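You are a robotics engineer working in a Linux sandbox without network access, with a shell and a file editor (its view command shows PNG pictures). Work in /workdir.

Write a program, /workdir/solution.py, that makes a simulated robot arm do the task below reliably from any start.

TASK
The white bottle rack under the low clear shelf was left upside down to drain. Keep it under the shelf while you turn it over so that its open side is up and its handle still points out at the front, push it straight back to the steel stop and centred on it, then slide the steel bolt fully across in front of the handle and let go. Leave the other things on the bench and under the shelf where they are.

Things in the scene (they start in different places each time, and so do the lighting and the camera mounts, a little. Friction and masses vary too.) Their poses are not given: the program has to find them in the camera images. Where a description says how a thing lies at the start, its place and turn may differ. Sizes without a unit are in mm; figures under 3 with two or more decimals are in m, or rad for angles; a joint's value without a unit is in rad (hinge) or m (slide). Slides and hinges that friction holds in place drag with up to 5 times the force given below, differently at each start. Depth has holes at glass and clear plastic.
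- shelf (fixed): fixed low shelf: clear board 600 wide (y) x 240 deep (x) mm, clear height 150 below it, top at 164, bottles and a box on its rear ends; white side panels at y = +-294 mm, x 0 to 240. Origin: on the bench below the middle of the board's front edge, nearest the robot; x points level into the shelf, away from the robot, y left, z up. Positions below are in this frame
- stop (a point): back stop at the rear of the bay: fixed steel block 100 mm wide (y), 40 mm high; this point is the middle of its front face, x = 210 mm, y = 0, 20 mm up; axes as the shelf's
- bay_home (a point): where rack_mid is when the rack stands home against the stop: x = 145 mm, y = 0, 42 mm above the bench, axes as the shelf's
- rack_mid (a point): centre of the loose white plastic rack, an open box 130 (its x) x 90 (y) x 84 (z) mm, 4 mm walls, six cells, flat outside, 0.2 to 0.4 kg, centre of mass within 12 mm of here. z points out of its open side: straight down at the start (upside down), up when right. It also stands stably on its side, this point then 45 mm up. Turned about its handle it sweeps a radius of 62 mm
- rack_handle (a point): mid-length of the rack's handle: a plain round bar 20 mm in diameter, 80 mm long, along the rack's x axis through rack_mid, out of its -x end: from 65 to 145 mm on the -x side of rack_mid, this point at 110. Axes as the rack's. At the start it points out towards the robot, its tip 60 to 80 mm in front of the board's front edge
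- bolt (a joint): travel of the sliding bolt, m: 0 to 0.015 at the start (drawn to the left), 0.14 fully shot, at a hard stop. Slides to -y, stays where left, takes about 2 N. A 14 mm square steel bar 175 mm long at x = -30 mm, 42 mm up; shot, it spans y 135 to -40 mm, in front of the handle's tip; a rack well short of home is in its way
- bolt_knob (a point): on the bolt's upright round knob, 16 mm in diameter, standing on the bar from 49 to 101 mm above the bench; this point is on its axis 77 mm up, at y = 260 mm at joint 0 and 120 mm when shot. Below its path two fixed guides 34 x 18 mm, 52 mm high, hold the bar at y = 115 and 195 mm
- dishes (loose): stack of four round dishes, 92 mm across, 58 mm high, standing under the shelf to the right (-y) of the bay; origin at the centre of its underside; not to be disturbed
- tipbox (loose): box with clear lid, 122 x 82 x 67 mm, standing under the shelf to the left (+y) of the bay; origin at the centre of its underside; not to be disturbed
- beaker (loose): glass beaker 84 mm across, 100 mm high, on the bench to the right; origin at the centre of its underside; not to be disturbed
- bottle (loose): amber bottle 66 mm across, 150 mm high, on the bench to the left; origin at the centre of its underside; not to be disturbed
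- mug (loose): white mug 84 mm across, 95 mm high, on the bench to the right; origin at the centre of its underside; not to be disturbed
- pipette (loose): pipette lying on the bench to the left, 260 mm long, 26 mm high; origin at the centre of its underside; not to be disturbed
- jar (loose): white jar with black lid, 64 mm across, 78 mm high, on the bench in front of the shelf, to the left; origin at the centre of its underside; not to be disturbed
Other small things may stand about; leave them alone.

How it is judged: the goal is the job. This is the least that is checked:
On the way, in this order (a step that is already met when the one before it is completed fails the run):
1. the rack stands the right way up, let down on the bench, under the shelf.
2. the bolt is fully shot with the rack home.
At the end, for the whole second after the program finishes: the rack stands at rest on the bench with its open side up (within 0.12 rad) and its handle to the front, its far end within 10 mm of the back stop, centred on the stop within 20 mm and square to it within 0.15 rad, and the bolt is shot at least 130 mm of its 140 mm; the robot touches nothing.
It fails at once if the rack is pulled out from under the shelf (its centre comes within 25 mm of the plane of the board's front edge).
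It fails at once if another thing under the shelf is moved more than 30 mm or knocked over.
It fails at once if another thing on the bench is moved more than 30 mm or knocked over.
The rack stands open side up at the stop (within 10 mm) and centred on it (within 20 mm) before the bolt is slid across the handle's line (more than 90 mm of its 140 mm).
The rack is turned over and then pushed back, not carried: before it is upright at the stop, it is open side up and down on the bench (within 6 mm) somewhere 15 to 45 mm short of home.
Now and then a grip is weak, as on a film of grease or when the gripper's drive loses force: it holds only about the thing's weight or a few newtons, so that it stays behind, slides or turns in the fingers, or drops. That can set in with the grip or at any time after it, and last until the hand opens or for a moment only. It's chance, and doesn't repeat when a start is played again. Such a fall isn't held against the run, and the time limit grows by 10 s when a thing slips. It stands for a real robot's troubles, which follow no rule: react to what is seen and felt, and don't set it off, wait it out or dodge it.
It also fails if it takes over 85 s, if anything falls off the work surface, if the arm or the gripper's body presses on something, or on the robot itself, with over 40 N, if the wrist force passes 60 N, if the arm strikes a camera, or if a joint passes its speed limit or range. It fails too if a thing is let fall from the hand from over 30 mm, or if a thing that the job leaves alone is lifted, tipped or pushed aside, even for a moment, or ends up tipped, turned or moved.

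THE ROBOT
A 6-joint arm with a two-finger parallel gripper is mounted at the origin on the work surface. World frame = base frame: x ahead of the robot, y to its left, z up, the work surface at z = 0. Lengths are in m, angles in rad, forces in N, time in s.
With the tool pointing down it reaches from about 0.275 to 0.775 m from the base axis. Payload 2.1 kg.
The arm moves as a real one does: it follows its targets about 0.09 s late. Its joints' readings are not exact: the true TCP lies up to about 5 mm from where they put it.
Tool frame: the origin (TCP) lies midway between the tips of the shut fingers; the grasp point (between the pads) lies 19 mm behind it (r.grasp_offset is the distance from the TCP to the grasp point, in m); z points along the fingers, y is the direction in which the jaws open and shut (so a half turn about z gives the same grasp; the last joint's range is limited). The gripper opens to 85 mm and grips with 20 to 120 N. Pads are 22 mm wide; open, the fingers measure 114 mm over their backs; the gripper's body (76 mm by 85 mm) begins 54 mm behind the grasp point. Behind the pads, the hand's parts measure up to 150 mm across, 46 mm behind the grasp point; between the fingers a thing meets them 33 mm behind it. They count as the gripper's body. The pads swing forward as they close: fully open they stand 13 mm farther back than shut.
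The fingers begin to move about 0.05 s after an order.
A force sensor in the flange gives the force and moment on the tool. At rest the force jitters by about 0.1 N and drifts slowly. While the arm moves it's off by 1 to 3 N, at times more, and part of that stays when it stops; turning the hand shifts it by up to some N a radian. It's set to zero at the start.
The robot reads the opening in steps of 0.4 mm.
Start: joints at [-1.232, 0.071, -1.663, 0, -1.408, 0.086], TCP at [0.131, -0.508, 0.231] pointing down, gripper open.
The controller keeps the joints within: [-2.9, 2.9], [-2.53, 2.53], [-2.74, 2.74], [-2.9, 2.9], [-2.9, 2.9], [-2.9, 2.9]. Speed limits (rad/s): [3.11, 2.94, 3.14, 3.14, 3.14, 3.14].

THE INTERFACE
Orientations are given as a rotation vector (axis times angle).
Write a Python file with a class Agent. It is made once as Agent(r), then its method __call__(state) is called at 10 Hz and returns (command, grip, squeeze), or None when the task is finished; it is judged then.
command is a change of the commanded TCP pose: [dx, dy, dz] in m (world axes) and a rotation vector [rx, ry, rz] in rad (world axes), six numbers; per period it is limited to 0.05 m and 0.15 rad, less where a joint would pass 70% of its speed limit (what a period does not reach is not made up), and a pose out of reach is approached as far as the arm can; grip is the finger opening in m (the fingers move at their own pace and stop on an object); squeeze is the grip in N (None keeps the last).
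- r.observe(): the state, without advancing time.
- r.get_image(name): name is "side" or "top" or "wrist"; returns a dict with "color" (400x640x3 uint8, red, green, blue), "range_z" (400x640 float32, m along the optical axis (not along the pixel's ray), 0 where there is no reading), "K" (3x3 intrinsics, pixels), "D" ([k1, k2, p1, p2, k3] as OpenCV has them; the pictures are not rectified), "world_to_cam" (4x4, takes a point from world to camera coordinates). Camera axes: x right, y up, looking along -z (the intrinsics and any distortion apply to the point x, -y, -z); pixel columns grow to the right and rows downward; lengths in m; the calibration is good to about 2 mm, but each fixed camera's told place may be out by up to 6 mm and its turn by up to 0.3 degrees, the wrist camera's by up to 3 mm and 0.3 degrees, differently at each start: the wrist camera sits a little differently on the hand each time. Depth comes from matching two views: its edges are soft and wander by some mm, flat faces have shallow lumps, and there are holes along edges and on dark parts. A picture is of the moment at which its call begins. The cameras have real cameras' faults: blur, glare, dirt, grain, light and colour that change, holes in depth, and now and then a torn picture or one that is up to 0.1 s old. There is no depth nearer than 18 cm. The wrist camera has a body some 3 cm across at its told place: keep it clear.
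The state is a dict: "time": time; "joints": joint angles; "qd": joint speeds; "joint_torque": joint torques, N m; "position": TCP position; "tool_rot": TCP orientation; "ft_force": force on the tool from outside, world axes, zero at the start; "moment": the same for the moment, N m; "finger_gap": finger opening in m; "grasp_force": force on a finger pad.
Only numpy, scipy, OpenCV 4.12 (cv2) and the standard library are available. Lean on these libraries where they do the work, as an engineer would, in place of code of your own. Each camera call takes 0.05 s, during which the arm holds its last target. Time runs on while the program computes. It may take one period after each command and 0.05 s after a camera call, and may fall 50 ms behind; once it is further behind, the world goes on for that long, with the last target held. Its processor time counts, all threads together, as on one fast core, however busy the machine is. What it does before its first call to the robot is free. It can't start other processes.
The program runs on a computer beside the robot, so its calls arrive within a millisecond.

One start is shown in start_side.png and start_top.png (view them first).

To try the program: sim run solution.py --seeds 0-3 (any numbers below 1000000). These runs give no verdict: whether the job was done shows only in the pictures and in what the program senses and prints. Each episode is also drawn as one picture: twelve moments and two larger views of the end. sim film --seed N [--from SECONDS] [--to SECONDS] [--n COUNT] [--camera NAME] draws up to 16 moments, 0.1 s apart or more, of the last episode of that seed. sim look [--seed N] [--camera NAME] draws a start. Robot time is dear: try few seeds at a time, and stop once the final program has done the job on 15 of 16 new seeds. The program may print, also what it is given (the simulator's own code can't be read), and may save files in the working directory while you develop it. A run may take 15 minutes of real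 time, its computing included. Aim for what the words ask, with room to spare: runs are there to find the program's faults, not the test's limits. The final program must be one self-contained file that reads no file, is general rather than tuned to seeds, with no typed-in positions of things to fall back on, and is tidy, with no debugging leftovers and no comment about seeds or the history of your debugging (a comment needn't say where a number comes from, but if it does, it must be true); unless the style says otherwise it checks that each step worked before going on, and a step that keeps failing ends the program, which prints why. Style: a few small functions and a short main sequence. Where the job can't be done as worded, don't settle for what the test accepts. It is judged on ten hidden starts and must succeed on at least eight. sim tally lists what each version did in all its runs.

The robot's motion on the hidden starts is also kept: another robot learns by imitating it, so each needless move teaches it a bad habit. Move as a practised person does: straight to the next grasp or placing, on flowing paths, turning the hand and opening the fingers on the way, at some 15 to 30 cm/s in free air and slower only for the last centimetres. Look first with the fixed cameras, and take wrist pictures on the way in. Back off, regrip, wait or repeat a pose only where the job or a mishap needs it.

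View /workdir/start_side.png

View /workdir/start_top.png

```bash
cd /workdir; ls -la; sim --help; sim run --help; sim look --help; sim film --help; nproc; python3 -c "import numpy, scipy, cv2; print(numpy.__version__, scipy.__version__, cv2.__version__)"; pip list 2>/dev/null
```

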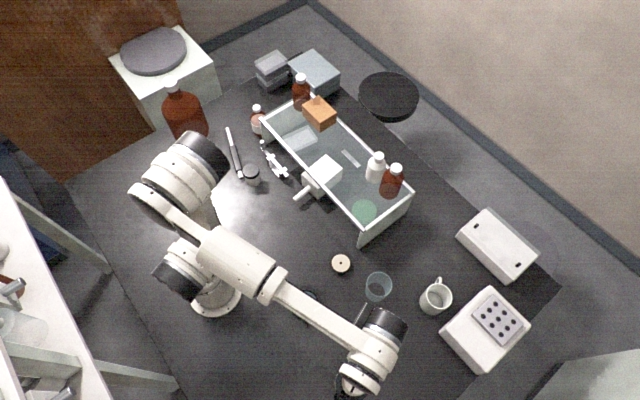

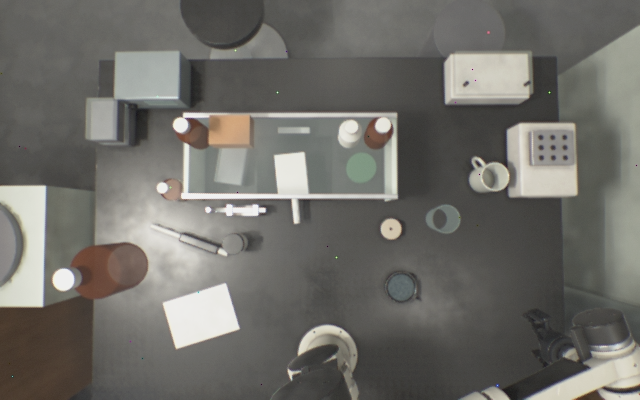

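```text
total 740
drwxr-xr-x  3 agent agent   4096 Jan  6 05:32 .
drwxr-xr-x 23 root  root    4096 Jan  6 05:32 ..
drwxr-xr-x  2 agent agent   4096 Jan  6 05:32 pics
-rw-r--r--  1 agent agent 437886 Jan  1  1970 start_side.png
-rw-r--r--  1 agent agent 304027 Jan  1  1970 start_top.png
usage: sim [-h] {run,look,film,tally} ...

positional arguments:
  {run,look,film,tally}

options:
  -h, --help            show this help message and exit
usage: sim run [-h] [--seeds SEEDS] [--film] program

positional arguments:
  program

options:
  -h, --help     show this help message and exit
  --seeds SEEDS
  --film
usage: sim look [-h] [--seed SEED] [--camera CAMERA]

options:
  -h, --help       show this help message and exit
  --seed SEED
  --camera CAMERA
usage: sim film [-h] [--seed SEED] [--from START] [--to STOP] [--n N]
                [--camera CAMERA]

options:
  -h, --help       show this help message and exit
  --seed SEED
  --from START
  --to STOP
  --n N
  --camera CAMERA
4
2.3.5 1.16.1 4.12.0
```

```bash
cd /workdir; for s in 0 1 2; do sim look --seed $s; done; sim look --seed 0 --camera wrist; ls pics; sim tally
```

```text
picture: /workdir/pics/look_1.png
picture: /workdir/pics/look_2.png
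picture: /workdir/pics/look_3.png
picture: /workdir/pics/look_4.png
look_1.png
look_2.png
look_3.png
look_4.png
no runs yet
```

View /workdir/pics/look_1.png

View /workdir/pics/look_2.png

View /workdir/pics/look_4.png

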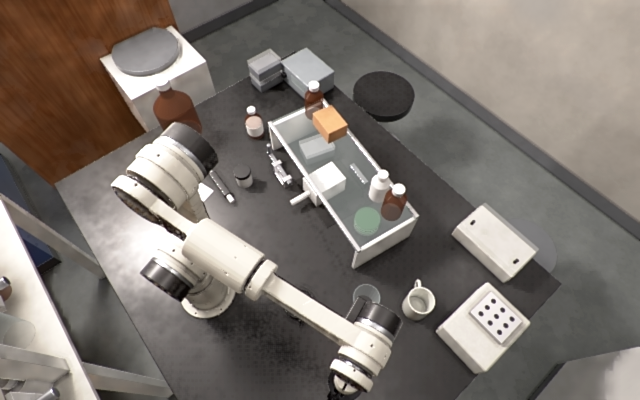

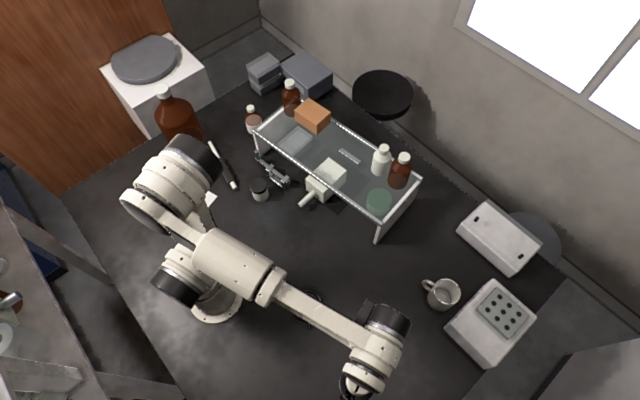

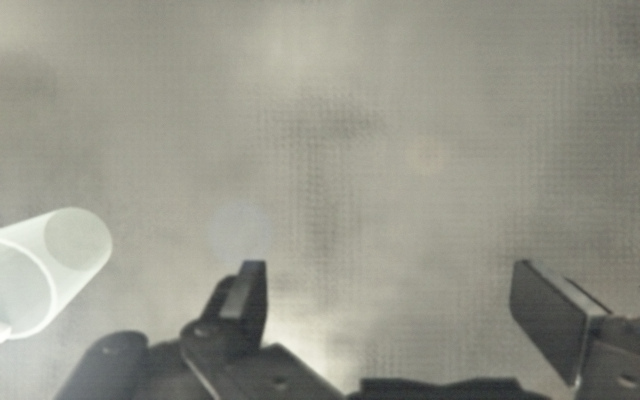

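```bash
cd /workdir; mkdir -p data; cat > dump.py <<'E'
import numpy as np, pickle, os, time
class Agent:
    def __init__(s, r): s.r=r
    def __call__(s, st):
        d={n:s.r.get_image(n) for n in ('top','side','wrist')}
        d['top2']=s.r.get_image('top')
        d['st']=st
        k=len([f for f in os.listdir('/workdir/data') if f.startswith('d')])
        pickle.dump(d,open('/workdir/data/d%d_%d.pkl'%(k,os.getpid()),'wb'))
        np.set_printoptions(precision=4,suppress=True)
        print(k,st, s.r.grasp_offset, [a for a in dir(s.r) if a[0]!='_'])
        for n in ('top','side','wrist'): print(n,d[n]['K'],d[n]['D'],np.linalg.inv(d[n]['world_to_cam']))
        return None
E
sim run dump.py --seeds 0-1; ls data
```

```text
seed 0: ran (1.5 s)
  peaks (forces smoothed over 0.04 s; joint_speed as a share of its limit): {'wrist_N': 0.03, 'joint_speed': 0.0}
  printed:
    1 {'time': 0.0, 'joints': array([-1.2315,  0.0706, -1.6637,  0.0001, -1.4077,  0.0865]), 'qd': array([ 0.001 , -0.0006, -0.0012, -0.0005, -0.0011,  0.0001]), 'joint_torque': array([  0.0447, -27.8608,  21.3961,  -0.8316,  -0.0025,   0.022 ]), 'position': array([ 0.1313, -0.5081,  0.2311]), 'tool_rot': array([-2.4835,  1.9235,  0.0005]), 'ft_force': array([0., 0., 0.]), 'moment': array([-0.    , -0.0006,  0.0003]), 'grasp_force': 0.0, 'finger_gap': 0.085314} 0.0187 ['Unreachable', 'get_image', 'grasp_offset', 'observe']
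    top [[385.0167   0.     322.5444]
     [  0.     385.1333 201.2722]
     [  0.       0.       1.    ]] [ 0.0059 -0.0444 -0.0001 -0.0001  0.03  ] [[-0.0074  0.998  -0.0634  0.4158]
     [-1.     -0.0072  0.0026  0.0074]
     [ 0.0022  0.0635  0.998   1.2125]
     [ 0.      0.      0.      1.    ]]
    side [[391.81   0.   319.48]
     [  0.   391.29 198.18]
     [  0.     0.     1.  ]] [-0.0513  0.063  -0.0003  0.0013 -0.0217] [[ 0.7714  0.5549 -0.3114  0.0505]
     [-0.6363  0.6744 -0.3745 -0.5193]
     [ 0.0021  0.4871  0.8734  1.2965]
     [ 0.      0.      0.      1.    ]]
    wrist [[405.9111   0.     323.6556]
     [  0.     405.9111 193.5444]
     [  0.       0.       1.    ]] [0. 0. 0. 0. 0.] [[-0.9682  0.2413  0.0658  0.1705]
     [-0.2501 -0.9343 -0.2539 -0.5665]
     [ 0.0002 -0.2623  0.965   0.3741]
     [ 0.      0.      0.      1.    ]]
seed 1: ran (1.5 s)
  peaks (forces smoothed over 0.04 s; joint_speed as a share of its limit): {'wrist_N': 0.03, 'joint_speed': 0.0}
  printed:
    0 {'time': 0.0, 'joints': array([-1.2315,  0.0706, -1.6637,  0.0001, -1.4077,  0.0865]), 'qd': array([-0.    ,  0.0001, -0.001 ,  0.    ,  0.0016,  0.0014]), 'joint_torque': array([  0.0566, -27.9329,  21.4233,  -0.8234,   0.0582,   0.0512]), 'position': array([ 0.1313, -0.5081,  0.231 ]), 'tool_rot': array([-2.4835,  1.9235,  0.0006]), 'ft_force': array([0., 0., 0.]), 'moment': array([0.0064, 0.0043, 0.0024]), 'grasp_force': 0.0, 'finger_gap': 0.085314} 0.0187 ['Unreachable', 'get_image', 'grasp_offset', 'observe']
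    top [[385.0167   0.     322.5444]
     [  0.     385.1333 201.2722]
     [  0.       0.       1.    ]] [ 0.0059 -0.0444 -0.0001 -0.0001  0.03  ] [[-0.0205  0.9972 -0.0724  0.3974]
     [-0.9998 -0.0205  0.0004  0.0176]
     [-0.001   0.0724  0.9974  1.2343]
     [ 0.      0.      0.      1.    ]]
    side [[391.81   0.   319.48]
     [  0.   391.29 198.18]
     [  0.     0.     1.  ]] [-0.0513  0.063  -0.0003  0.0013 -0.0217] [[ 0.7515  0.5833 -0.3083  0.0497]
     [-0.6597  0.6551 -0.3684 -0.5046]
     [-0.0129  0.4802  0.8771  1.312 ]
     [ 0.      0.      0.      1.    ]]
    wrist [[405.9111   0.     323.6556]
     [  0.     405.9111 193.5444]
     [  0.       0.       1.    ]] [0. 0. 0. 0. 0.] [[-0.9682  0.2413  0.0658  0.1705]
     [-0.2501 -0.9343 -0.2539 -0.5665]
     [ 0.0002 -0.2623  0.965   0.3741]
     [ 0.      0.      0.      1.    ]]
2 run
d0_1131.pkl
d1_1130.pkl
```

```bash
cd /workdir; cat > viz.py <<'E'
import numpy as np, pickle, cv2, sys, glob
from scipy.spatial.transform import Rotation as R
def cloud(im):
    K,D=np.array(im['K']),np.array(im['D'])
    u,v=np.meshgrid(np.arange(640.),np.arange(400.))
    n=cv2.undistortPoints(np.stack([u,v],-1).reshape(-1,1,2),K,D).reshape(400,640,2)
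    z=im['range_z']
    P=np.stack([n[...,0]*z,-n[...,1]*z,-z],-1)
    T=np.linalg.inv(im['world_to_cam'])
    return P@T[:3,:3].T+T[:3,3]
def show(im,box,s=4,zmax=.2):
    x0,y0,x1,y1=box
    P=cloud(im); h=np.clip(P[...,2]/zmax*255+10,0,255).astype(np.uint8)
    c=cv2.applyColorMap(h,cv2.COLORMAP_TURBO); c[im['range_z']==0]=0
    a=cv2.resize(im['color'][y0:y1,x0:x1,::-1],None,fx=s,fy=s,interpolation=cv2.INTER_CUBIC)
    b=cv2.resize(c[y0:y1,x0:x1],None,fx=s,fy=s,interpolation=cv2.INTER_NEAREST)
    return np.vstack([a,b])
if __name__=='__main__':
    for i,f in enumerate(sorted(glob.glob('data/d*.pkl'))):
        d=pickle.load(open(f,'rb'))
        cv2.imwrite('pics/t%d.png'%i,show(d['top'],(140,90,440,260)))
        cv2.imwrite('pics/s%d.png'%i,show(d['side'],(200,80,450,280),3))
        st=d['st'];T=np.eye(4);T[:3,:3]=R.from_rotvec(st['tool_rot']).as_matrix();T[:3,3]=st['position']
        print(np.round(np.linalg.inv(T)@np.linalg.inv(d['wrist']['world_to_cam']),4)); print(np.round(T,3))
E
python3 viz.py
```

View /workdir/pics/t0.png

View /workdir/pics/s1.png

```text
[[-0.000e+00  9.651e-01  2.618e-01  6.630e-02]
 [ 1.000e+00  1.000e-04 -2.000e-04 -2.340e-02]
 [-2.000e-04  2.618e-01 -9.651e-01 -1.431e-01]
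 [ 0.000e+00  0.000e+00  0.000e+00  1.000e+00]]
[[ 0.25  -0.968 -0.     0.131]
 [-0.968 -0.25   0.    -0.508]
 [-0.    -0.    -1.     0.231]
 [ 0.     0.     0.     1.   ]]
[[-0.000e+00  9.651e-01  2.619e-01  6.630e-02]
 [ 1.000e+00  1.000e-04 -2.000e-04 -2.340e-02]
 [-2.000e-04  2.619e-01 -9.651e-01 -1.431e-01]
 [ 0.000e+00  0.000e+00  0.000e+00  1.000e+00]]
[[ 0.25  -0.968 -0.     0.131]
 [-0.968 -0.25   0.    -0.508]
 [-0.    -0.    -1.     0.231]
 [ 0.     0.     0.     1.   ]]
```

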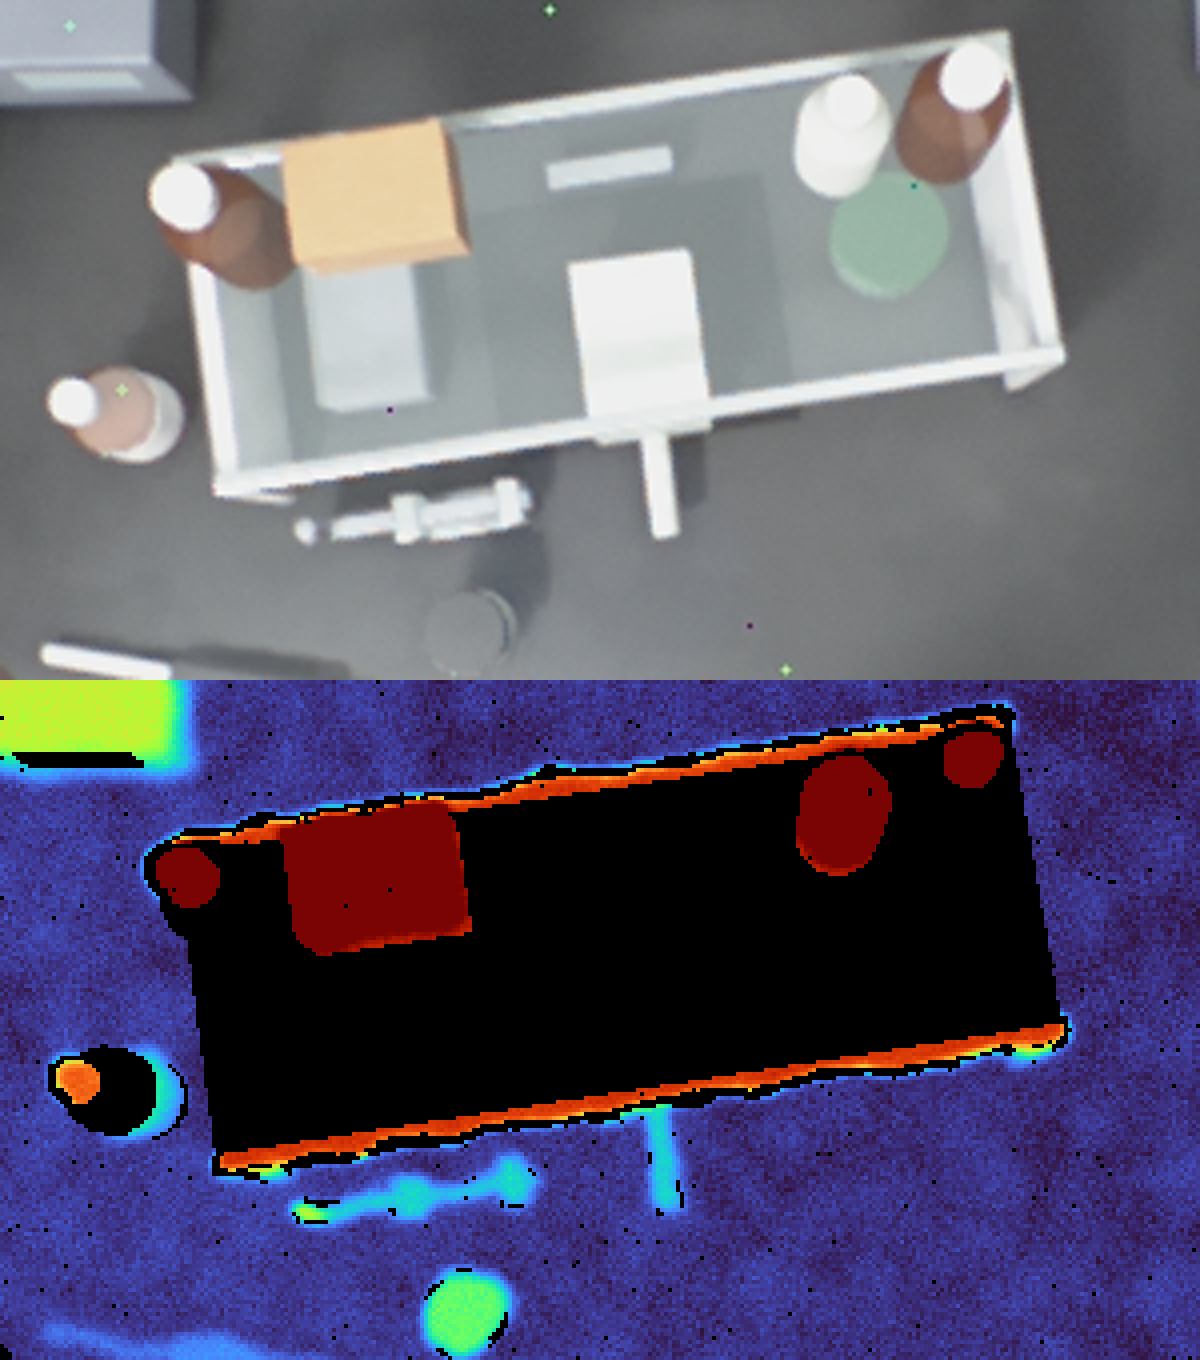

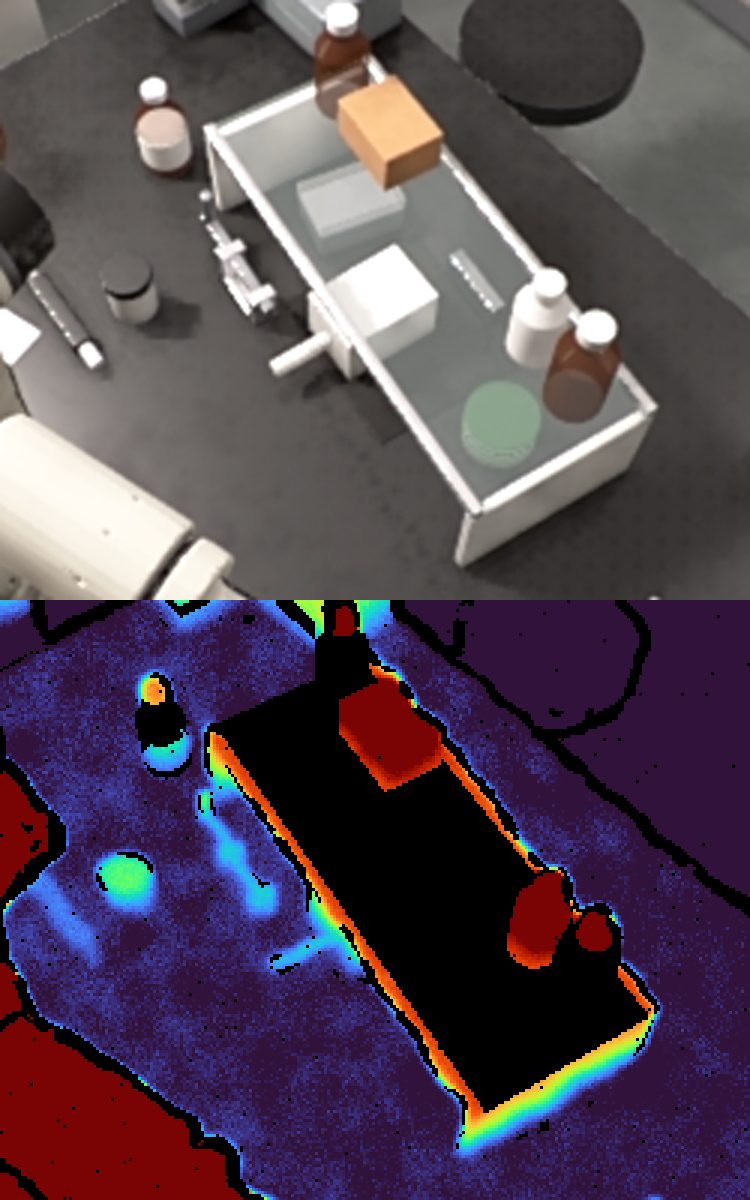

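```bash
cd /workdir; rm data/*; sed -i 's/^        print(k,st.*//; s/^        for n in (.top.,.side.,.wrist.): print.*//' dump.py; for s in $(seq 0 11); do sim run dump.py --seeds $s >/dev/null; f=$(ls data/d*_*.pkl); mv $f data/s$s.pkl; done; ls data
cat > kin.py <<'E'
import numpy as np, pickle
from scipy.spatial.transform import Rotation as R
def grasp_rot(beta,phi,yaw=0):
    base=R.from_matrix(np.array([[1,0,0],[0,-1,0],[0,0,-1.]]))
    return R.from_euler('z',yaw)*R.from_euler('x',-phi)*R.from_euler('y',-beta)*base
class Agent:
    def __init__(s, r): s.r=r; s.g=s.run(); s.log=[]; s.ims=[]
    def __call__(s, st):
        s.st=st; s.log.append(st)
        c=next(s.g,None)
        if c is None: pickle.dump((s.log,s.ims),open('/workdir/data/kin.pkl','wb'))
        return c
    def go(s,p,rot,n,g):
        p0,r0=s.p,s.rot; dv=(rot*r0.inv()).as_rotvec(); p=np.array(p); a0=0
        for i in range(1,n+1):
            t=i/n; a=t*t*(3-2*t)
            yield np.r_[(p-p0)*(a-a0),dv*(a-a0)],g,40
            a0=a
        s.p,s.rot=p,rot
        for i in range(4): yield np.zeros(6),g,40
        print(np.round(s.st['joints'],2),np.round(s.st['position']-p,4),np.round(s.st['ft_force'],2),np.round(s.st['moment'],3),s.st['finger_gap'])
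        s.ims.append((s.st,{n:s.r.get_image(n) for n in ('top','side','wrist')}))
    def run(s):
        s.p=s.st['position'];s.rot=R.from_rotvec(s.st['tool_rot'])
        yield from s.go([.42,0,.22],grasp_rot(.3,0),25,.04)
        yield from s.go([.42,0,.16],grasp_rot(.45,-.78),15,.04)
        yield from s.go([.42,0,.16],grasp_rot(.45,.78),22,.02)
        yield from s.go([.44,0,.2],grasp_rot(.6,0),15,.0)
E
sim run kin.py --seeds 0
```

```text
s0.pkl
s1.pkl
s10.pkl
s11.pkl
s2.pkl
s3.pkl
s4.pkl
s5.pkl
s6.pkl
s7.pkl
s8.pkl
s9.pkl
seed 0: ran (11.2 s)
  peaks (forces smoothed over 0.04 s; joint_speed as a share of its limit): {'wrist_N': 0.54, 'joint_speed': 0.58}
  printed:
    [ 0.14 -0.55 -2.24 -0.04 -1.15  0.15] [-0.     -0.0003  0.0004] [-5.22 -3.21 -1.58] [-0.115  0.394  0.017] 0.040001999999999996
    [-0.56 -0.27 -2.28  0.94 -1.26 -0.75] [ 0.0002 -0.0001  0.0005] [-5.14 -1.58  0.09] [-0.45   0.358  0.118] 0.040001999999999996
    [ 0.7  -0.27 -2.46 -0.94 -1.25  0.96] [0.0002 0.     0.0007] [-4.92 -5.47 -2.96] [ 0.317  0.478 -0.158] 0.019823999999999998
    [ 0.18 -0.8  -2.51 -0.13 -0.84  0.23] [-0.     -0.      0.0003] [-5.05 -3.42 -2.9 ] [-0.11   0.563 -0.025] 0.0
seed 0 drawn, picture: /workdir/pics/film_15_0.png
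1 run
```

View /workdir/pics/film_15_0.png

```bash
cd /workdir; cat > v2.py <<'E'
import pickle,cv2,numpy as np
log,ims=pickle.load(open('data/kin.pkl','rb'))
cv2.imwrite('pics/k.png',np.vstack([np.hstack([d[n]['color'][...,::-1] for n in ('side','wrist')]) for s,d in ims]))
cv2.imwrite('pics/k2.png',np.vstack([np.hstack([cv2.resize(pickle.load(open('data/s%d.pkl'%(3*j+i),'rb'))['top']['color'][70:330,120:480,::-1],None,fx=1.5,fy=1.5) for i in range(3)]) for j in range(4)]))
from scipy.spatial.transform import Rotation as R
from scipy.optimize import least_squares
Q=np.array([s['joints'] for s in log]);P=np.array([s['position'] for s in log]);Ro=R.from_rotvec([s['tool_rot'] for s in log])
import itertools
for sg in itertools.product([1,-1],repeat=5):
    ax=np.array([[0,0,1],[0,sg[0],0],[0,sg[1],0],[0,0,sg[2]],[0,sg[3],0],[0,0,sg[4]]])
    r=R.identity(len(Q));Rs=[]
    for i in range(6): r=r*R.from_rotvec(Q[:,i:i+1]*ax[i]);Rs.append(r.as_matrix())
    e=r.inv()*Ro; sp=(e*e[0].inv()).magnitude().max()
    if sp<.02:
        print(sg,sp,e[0].as_matrix().round(3))
        cols=[(0,0),(0,1),(0,2),(1,0),(1,2),(2,0),(2,2),(3,0),(3,1),(4,0),(4,2),(5,0),(5,1)]
        A=np.stack([Rs[i][:,:,j].ravel() for i,j in cols],1)
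        x=np.linalg.lstsq(A,P.ravel(),rcond=None)[0];print(list(zip(cols,x.round(4))),np.abs(A@x-P.ravel()).max())
np.set_printoptions(precision=3,suppress=True,linewidth=200)
for s in log[::2]: print(round(s['time'],2),s['ft_force'],s['moment'],round(s['finger_gap'],4),s['grasp_force'],s['joints'])
E
python3 v2.py
```

View /workdir/pics/k.png

View /workdir/pics/k2.png

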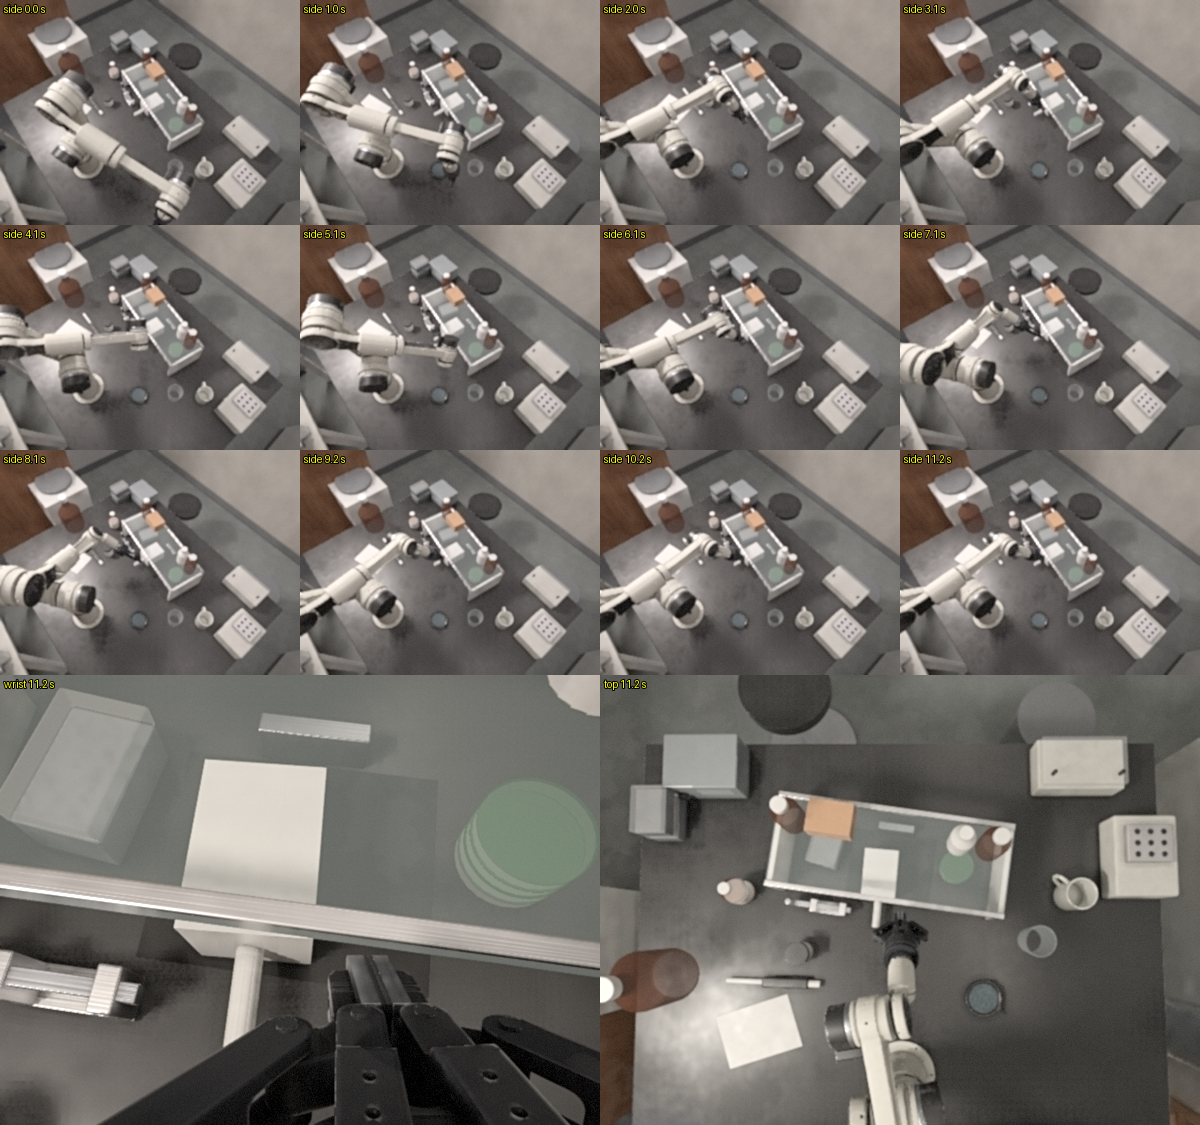

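```text
(1, -1, 1, -1, 1) 1.0420609177286044e-15 [[-1. -0.  0.]
 [ 0. -1. -0.]
 [ 0. -0.  1.]]
[((0, 0), np.float64(0.0)), ((0, 1), np.float64(0.0087)), ((0, 2), np.float64(0.291)), ((1, 0), np.float64(-0.0)), ((1, 2), np.float64(0.3464)), ((2, 0), np.float64(-0.0)), ((2, 2), np.float64(0.5053)), ((3, 0), np.float64(0.0)), ((3, 1), np.float64(-0.054)), ((4, 0), np.float64(-0.0)), ((4, 2), np.float64(0.3233)), ((5, 0), np.float64(0.0)), ((5, 1), np.float64(-0.0))] 9.43689570931383e-16
0.0 [0. 0. 0.] [-0.    -0.001  0.   ] 0.0853 0.0 [-1.232  0.071 -1.664  0.    -1.408  0.086]
0.2 [-1.254 -0.237 -0.337] [-0.037  0.037  0.006] 0.0662 0.0 [-1.227  0.061 -1.674  0.001 -1.405  0.082]
0.4 [-1.144 -0.428  0.448] [-0.035  0.03  -0.014] 0.04 0.0 [-1.198  0.008 -1.729  0.008 -1.394  0.061]
0.6 [-1.679 -0.7   -0.139] [-0.012  0.06  -0.002] 0.04 0.0 [-1.143 -0.084 -1.818  0.019 -1.378  0.028]
0.8 [-2.22  -0.008 -0.601] [ 0.004  0.09  -0.   ] 0.04 0.0 [-1.059 -0.202 -1.925  0.033 -1.363 -0.006]
1.0 [-2.157 -0.146 -1.189] [0.009 0.143 0.006] 0.04 0.0 [-0.943 -0.334 -2.035  0.046 -1.354 -0.029]
1.2 [-2.028  0.455 -1.096] [0.013 0.187 0.012] 0.04 0.0 [-0.791 -0.464 -2.134  0.053 -1.347 -0.029]
1.4 [-3.559  0.681 -1.259] [0.011 0.23  0.011] 0.04 0.0 [-0.608 -0.571 -2.211  0.053 -1.336 -0.002]
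1.6 [-4.189 -0.084 -0.929] [-0.02   0.279  0.016] 0.04 0.0 [-0.408 -0.638 -2.26   0.039 -1.314  0.043]
1.8 [-5.239 -1.314 -1.639] [-0.039  0.329  0.01 ] 0.04 0.0 [-0.218 -0.656 -2.28   0.016 -1.278  0.091]
2.0 [-5.171 -2.288 -1.206] [-0.057  0.362  0.026] 0.04 0.0 [-0.06  -0.638 -2.279 -0.007 -1.234  0.126]
2.2 [-6.313 -2.5   -1.354] [-0.057  0.377  0.023] 0.04 0.0 [ 0.053 -0.599 -2.264 -0.027 -1.194  0.144]
2.4 [-5.487 -2.352 -1.951] [-0.081  0.393  0.026] 0.04 0.0 [ 0.119 -0.566 -2.248 -0.039 -1.165  0.15 ]
2.6 [-5.446 -2.855 -1.407] [-0.106  0.378  0.017] 0.04 0.0 [ 0.139 -0.551 -2.24  -0.044 -1.155  0.151]
2.8 [-5.24  -3.062 -1.602] [-0.117  0.396  0.009] 0.04 0.0 [ 0.139 -0.55  -2.239 -0.045 -1.155  0.152]
3.15 [-5.229 -3.106 -1.976] [-0.119  0.376  0.005] 0.04 0.0 [ 0.138 -0.549 -2.239 -0.043 -1.154  0.149]
3.35 [-5.668 -3.102 -0.798] [-0.118  0.386  0.033] 0.04 0.0 [ 0.099 -0.554 -2.245  0.015 -1.14   0.103]
3.55 [-5.116 -2.76  -1.526] [-0.168  0.386  0.049] 0.04 0.0 [ 0.003 -0.56  -2.259  0.151 -1.117 -0.01 ]
3.75 [-5.381 -2.009 -1.237] [-0.248  0.391  0.075] 0.04 0.0 [-0.133 -0.547 -2.273  0.345 -1.108 -0.177]
3.95 [-5.346 -1.72  -0.721] [-0.32   0.378  0.076] 0.04 0.0 [-0.284 -0.498 -2.285  0.556 -1.129 -0.368]
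4.15 [-5.324 -1.959 -0.248] [-0.362  0.382  0.104] 0.04 0.0 [-0.418 -0.418 -2.289  0.737 -1.175 -0.541]
4.35 [-5.316 -2.474 -0.576] [-0.442  0.383  0.114] 0.04 0.0 [-0.513 -0.331 -2.289  0.863 -1.225 -0.669]
4.55 [-4.902 -1.499  0.126] [-0.449  0.368  0.111] 0.04 0.0 [-0.56  -0.274 -2.286  0.925 -1.256 -0.735]
4.75 [-5.229 -2.107  0.726] [-0.435  0.351  0.108] 0.04 0.0 [-0.566 -0.266 -2.285  0.936 -1.262 -0.747]
4.95 [-5.142 -1.576  0.09 ] [-0.45   0.358  0.118] 0.04 0.0 [-0.565 -0.267 -2.285  0.937 -1.263 -0.748]
5.3 [-4.81  -1.907 -0.39 ] [-0.459  0.358  0.095] 0.0205 0.0 [-0.557 -0.277 -2.287  0.926 -1.253 -0.737]
5.5 [-5.59  -2.333 -0.6  ] [-0.431  0.379  0.089] 0.0198 0.0 [-0.509 -0.34  -2.307  0.87  -1.202 -0.686]
5.7 [-5.289 -2.339 -0.631] [-0.397  0.403  0.08 ] 0.0198 0.0 [-0.411 -0.442 -2.341  0.751 -1.114 -0.577]
5.9 [-5.239 -3.316 -0.629] [-0.324  0.429  0.06 ] 0.0198 0.0 [-0.256 -0.557 -2.384  0.549 -1.009 -0.388]
6.1 [-4.97  -2.038 -1.343] [-0.212  0.465  0.042] 0.0198 0.0 [-0.047 -0.649 -2.434  0.246 -0.924 -0.107]
6.3 [-5.719 -3.56  -2.162] [-0.096  0.473  0.004] 0.0198 0.0 [ 0.176 -0.682 -2.479 -0.11  -0.905  0.22 ]
6.5 [-5.867 -3.695 -2.672] [-0.002  0.496 -0.046] 0.0198 0.0 [ 0.368 -0.642 -2.503 -0.426 -0.959  0.505]
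6.7 [-4.297 -4.083 -2.469] [ 0.126  0.503 -0.081] 0.0198 0.0 [ 0.513 -0.546 -2.504 -0.655 -1.048  0.711]
6.9 [-5.612 -4.918 -1.545] [ 0.205  0.479 -0.124] 0.0198 0.0 [ 0.612 -0.431 -2.489 -0.803 -1.138  0.844]
7.1 [-5.14  -4.558 -2.564] [ 0.285  0.492 -0.146] 0.0198 0.0 [ 0.671 -0.333 -2.471 -0.889 -1.209  0.923]
7.3 [-4.94  -5.324 -3.187] [ 0.306  0.488 -0.17 ] 0.0198 0.0 [ 0.697 -0.276 -2.46  -0.928 -1.247  0.959]
7.5 [-4.865 -5.769 -2.917] [ 0.307  0.483 -0.165] 0.0198 0.0 [ 0.7   -0.268 -2.457 -0.935 -1.254  0.965]
7.7 [-4.924 -5.473 -2.958] [ 0.317  0.478 -0.158] 0.0198 0.0 [ 0.7   -0.268 -2.457 -0.935 -1.254  0.965]
8.05 [-4.881 -4.55  -3.583] [ 0.331  0.48  -0.145] 0.0004 0.0 [ 0.694 -0.279 -2.46  -0.929 -1.245  0.957]
8.25 [-5.183 -5.396 -3.056] [ 0.283  0.513 -0.146] 0.0 0.0 [ 0.663 -0.355 -2.478 -0.894 -1.199  0.92 ]
8.45 [-5.541 -4.313 -2.93 ] [ 0.208  0.511 -0.113] 0.0 0.0 [ 0.604 -0.472 -2.503 -0.823 -1.124  0.847]
8.65 [-5.058 -5.214 -3.857] [ 0.132  0.542 -0.093] 0.0 0.0 [ 0.518 -0.598 -2.524 -0.706 -1.033  0.736]
8.85 [-5.394 -3.297 -3.685] [ 0.043  0.556 -0.061] 0.0 0.0 [ 0.41  -0.702 -2.533 -0.543 -0.946  0.59 ]
9.05 [-5.458 -3.879 -3.186] [-0.043  0.572 -0.045] 0.0 0.0 [ 0.298 -0.766 -2.53  -0.357 -0.88   0.428]
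9.25 [-4.901 -3.069 -2.538] [-0.093  0.556 -0.027] 0.0 0.0 [ 0.209 -0.793 -2.519 -0.2   -0.846  0.292]
9.45 [-4.785 -2.907 -3.118] [-0.118  0.564 -0.014] 0.0 0.0 [ 0.174 -0.798 -2.514 -0.137 -0.837  0.238]
9.65 [-4.845 -3.361 -2.666] [-0.123  0.573 -0.021] 0.0 0.0 [ 0.175 -0.797 -2.513 -0.133 -0.836  0.234]
```

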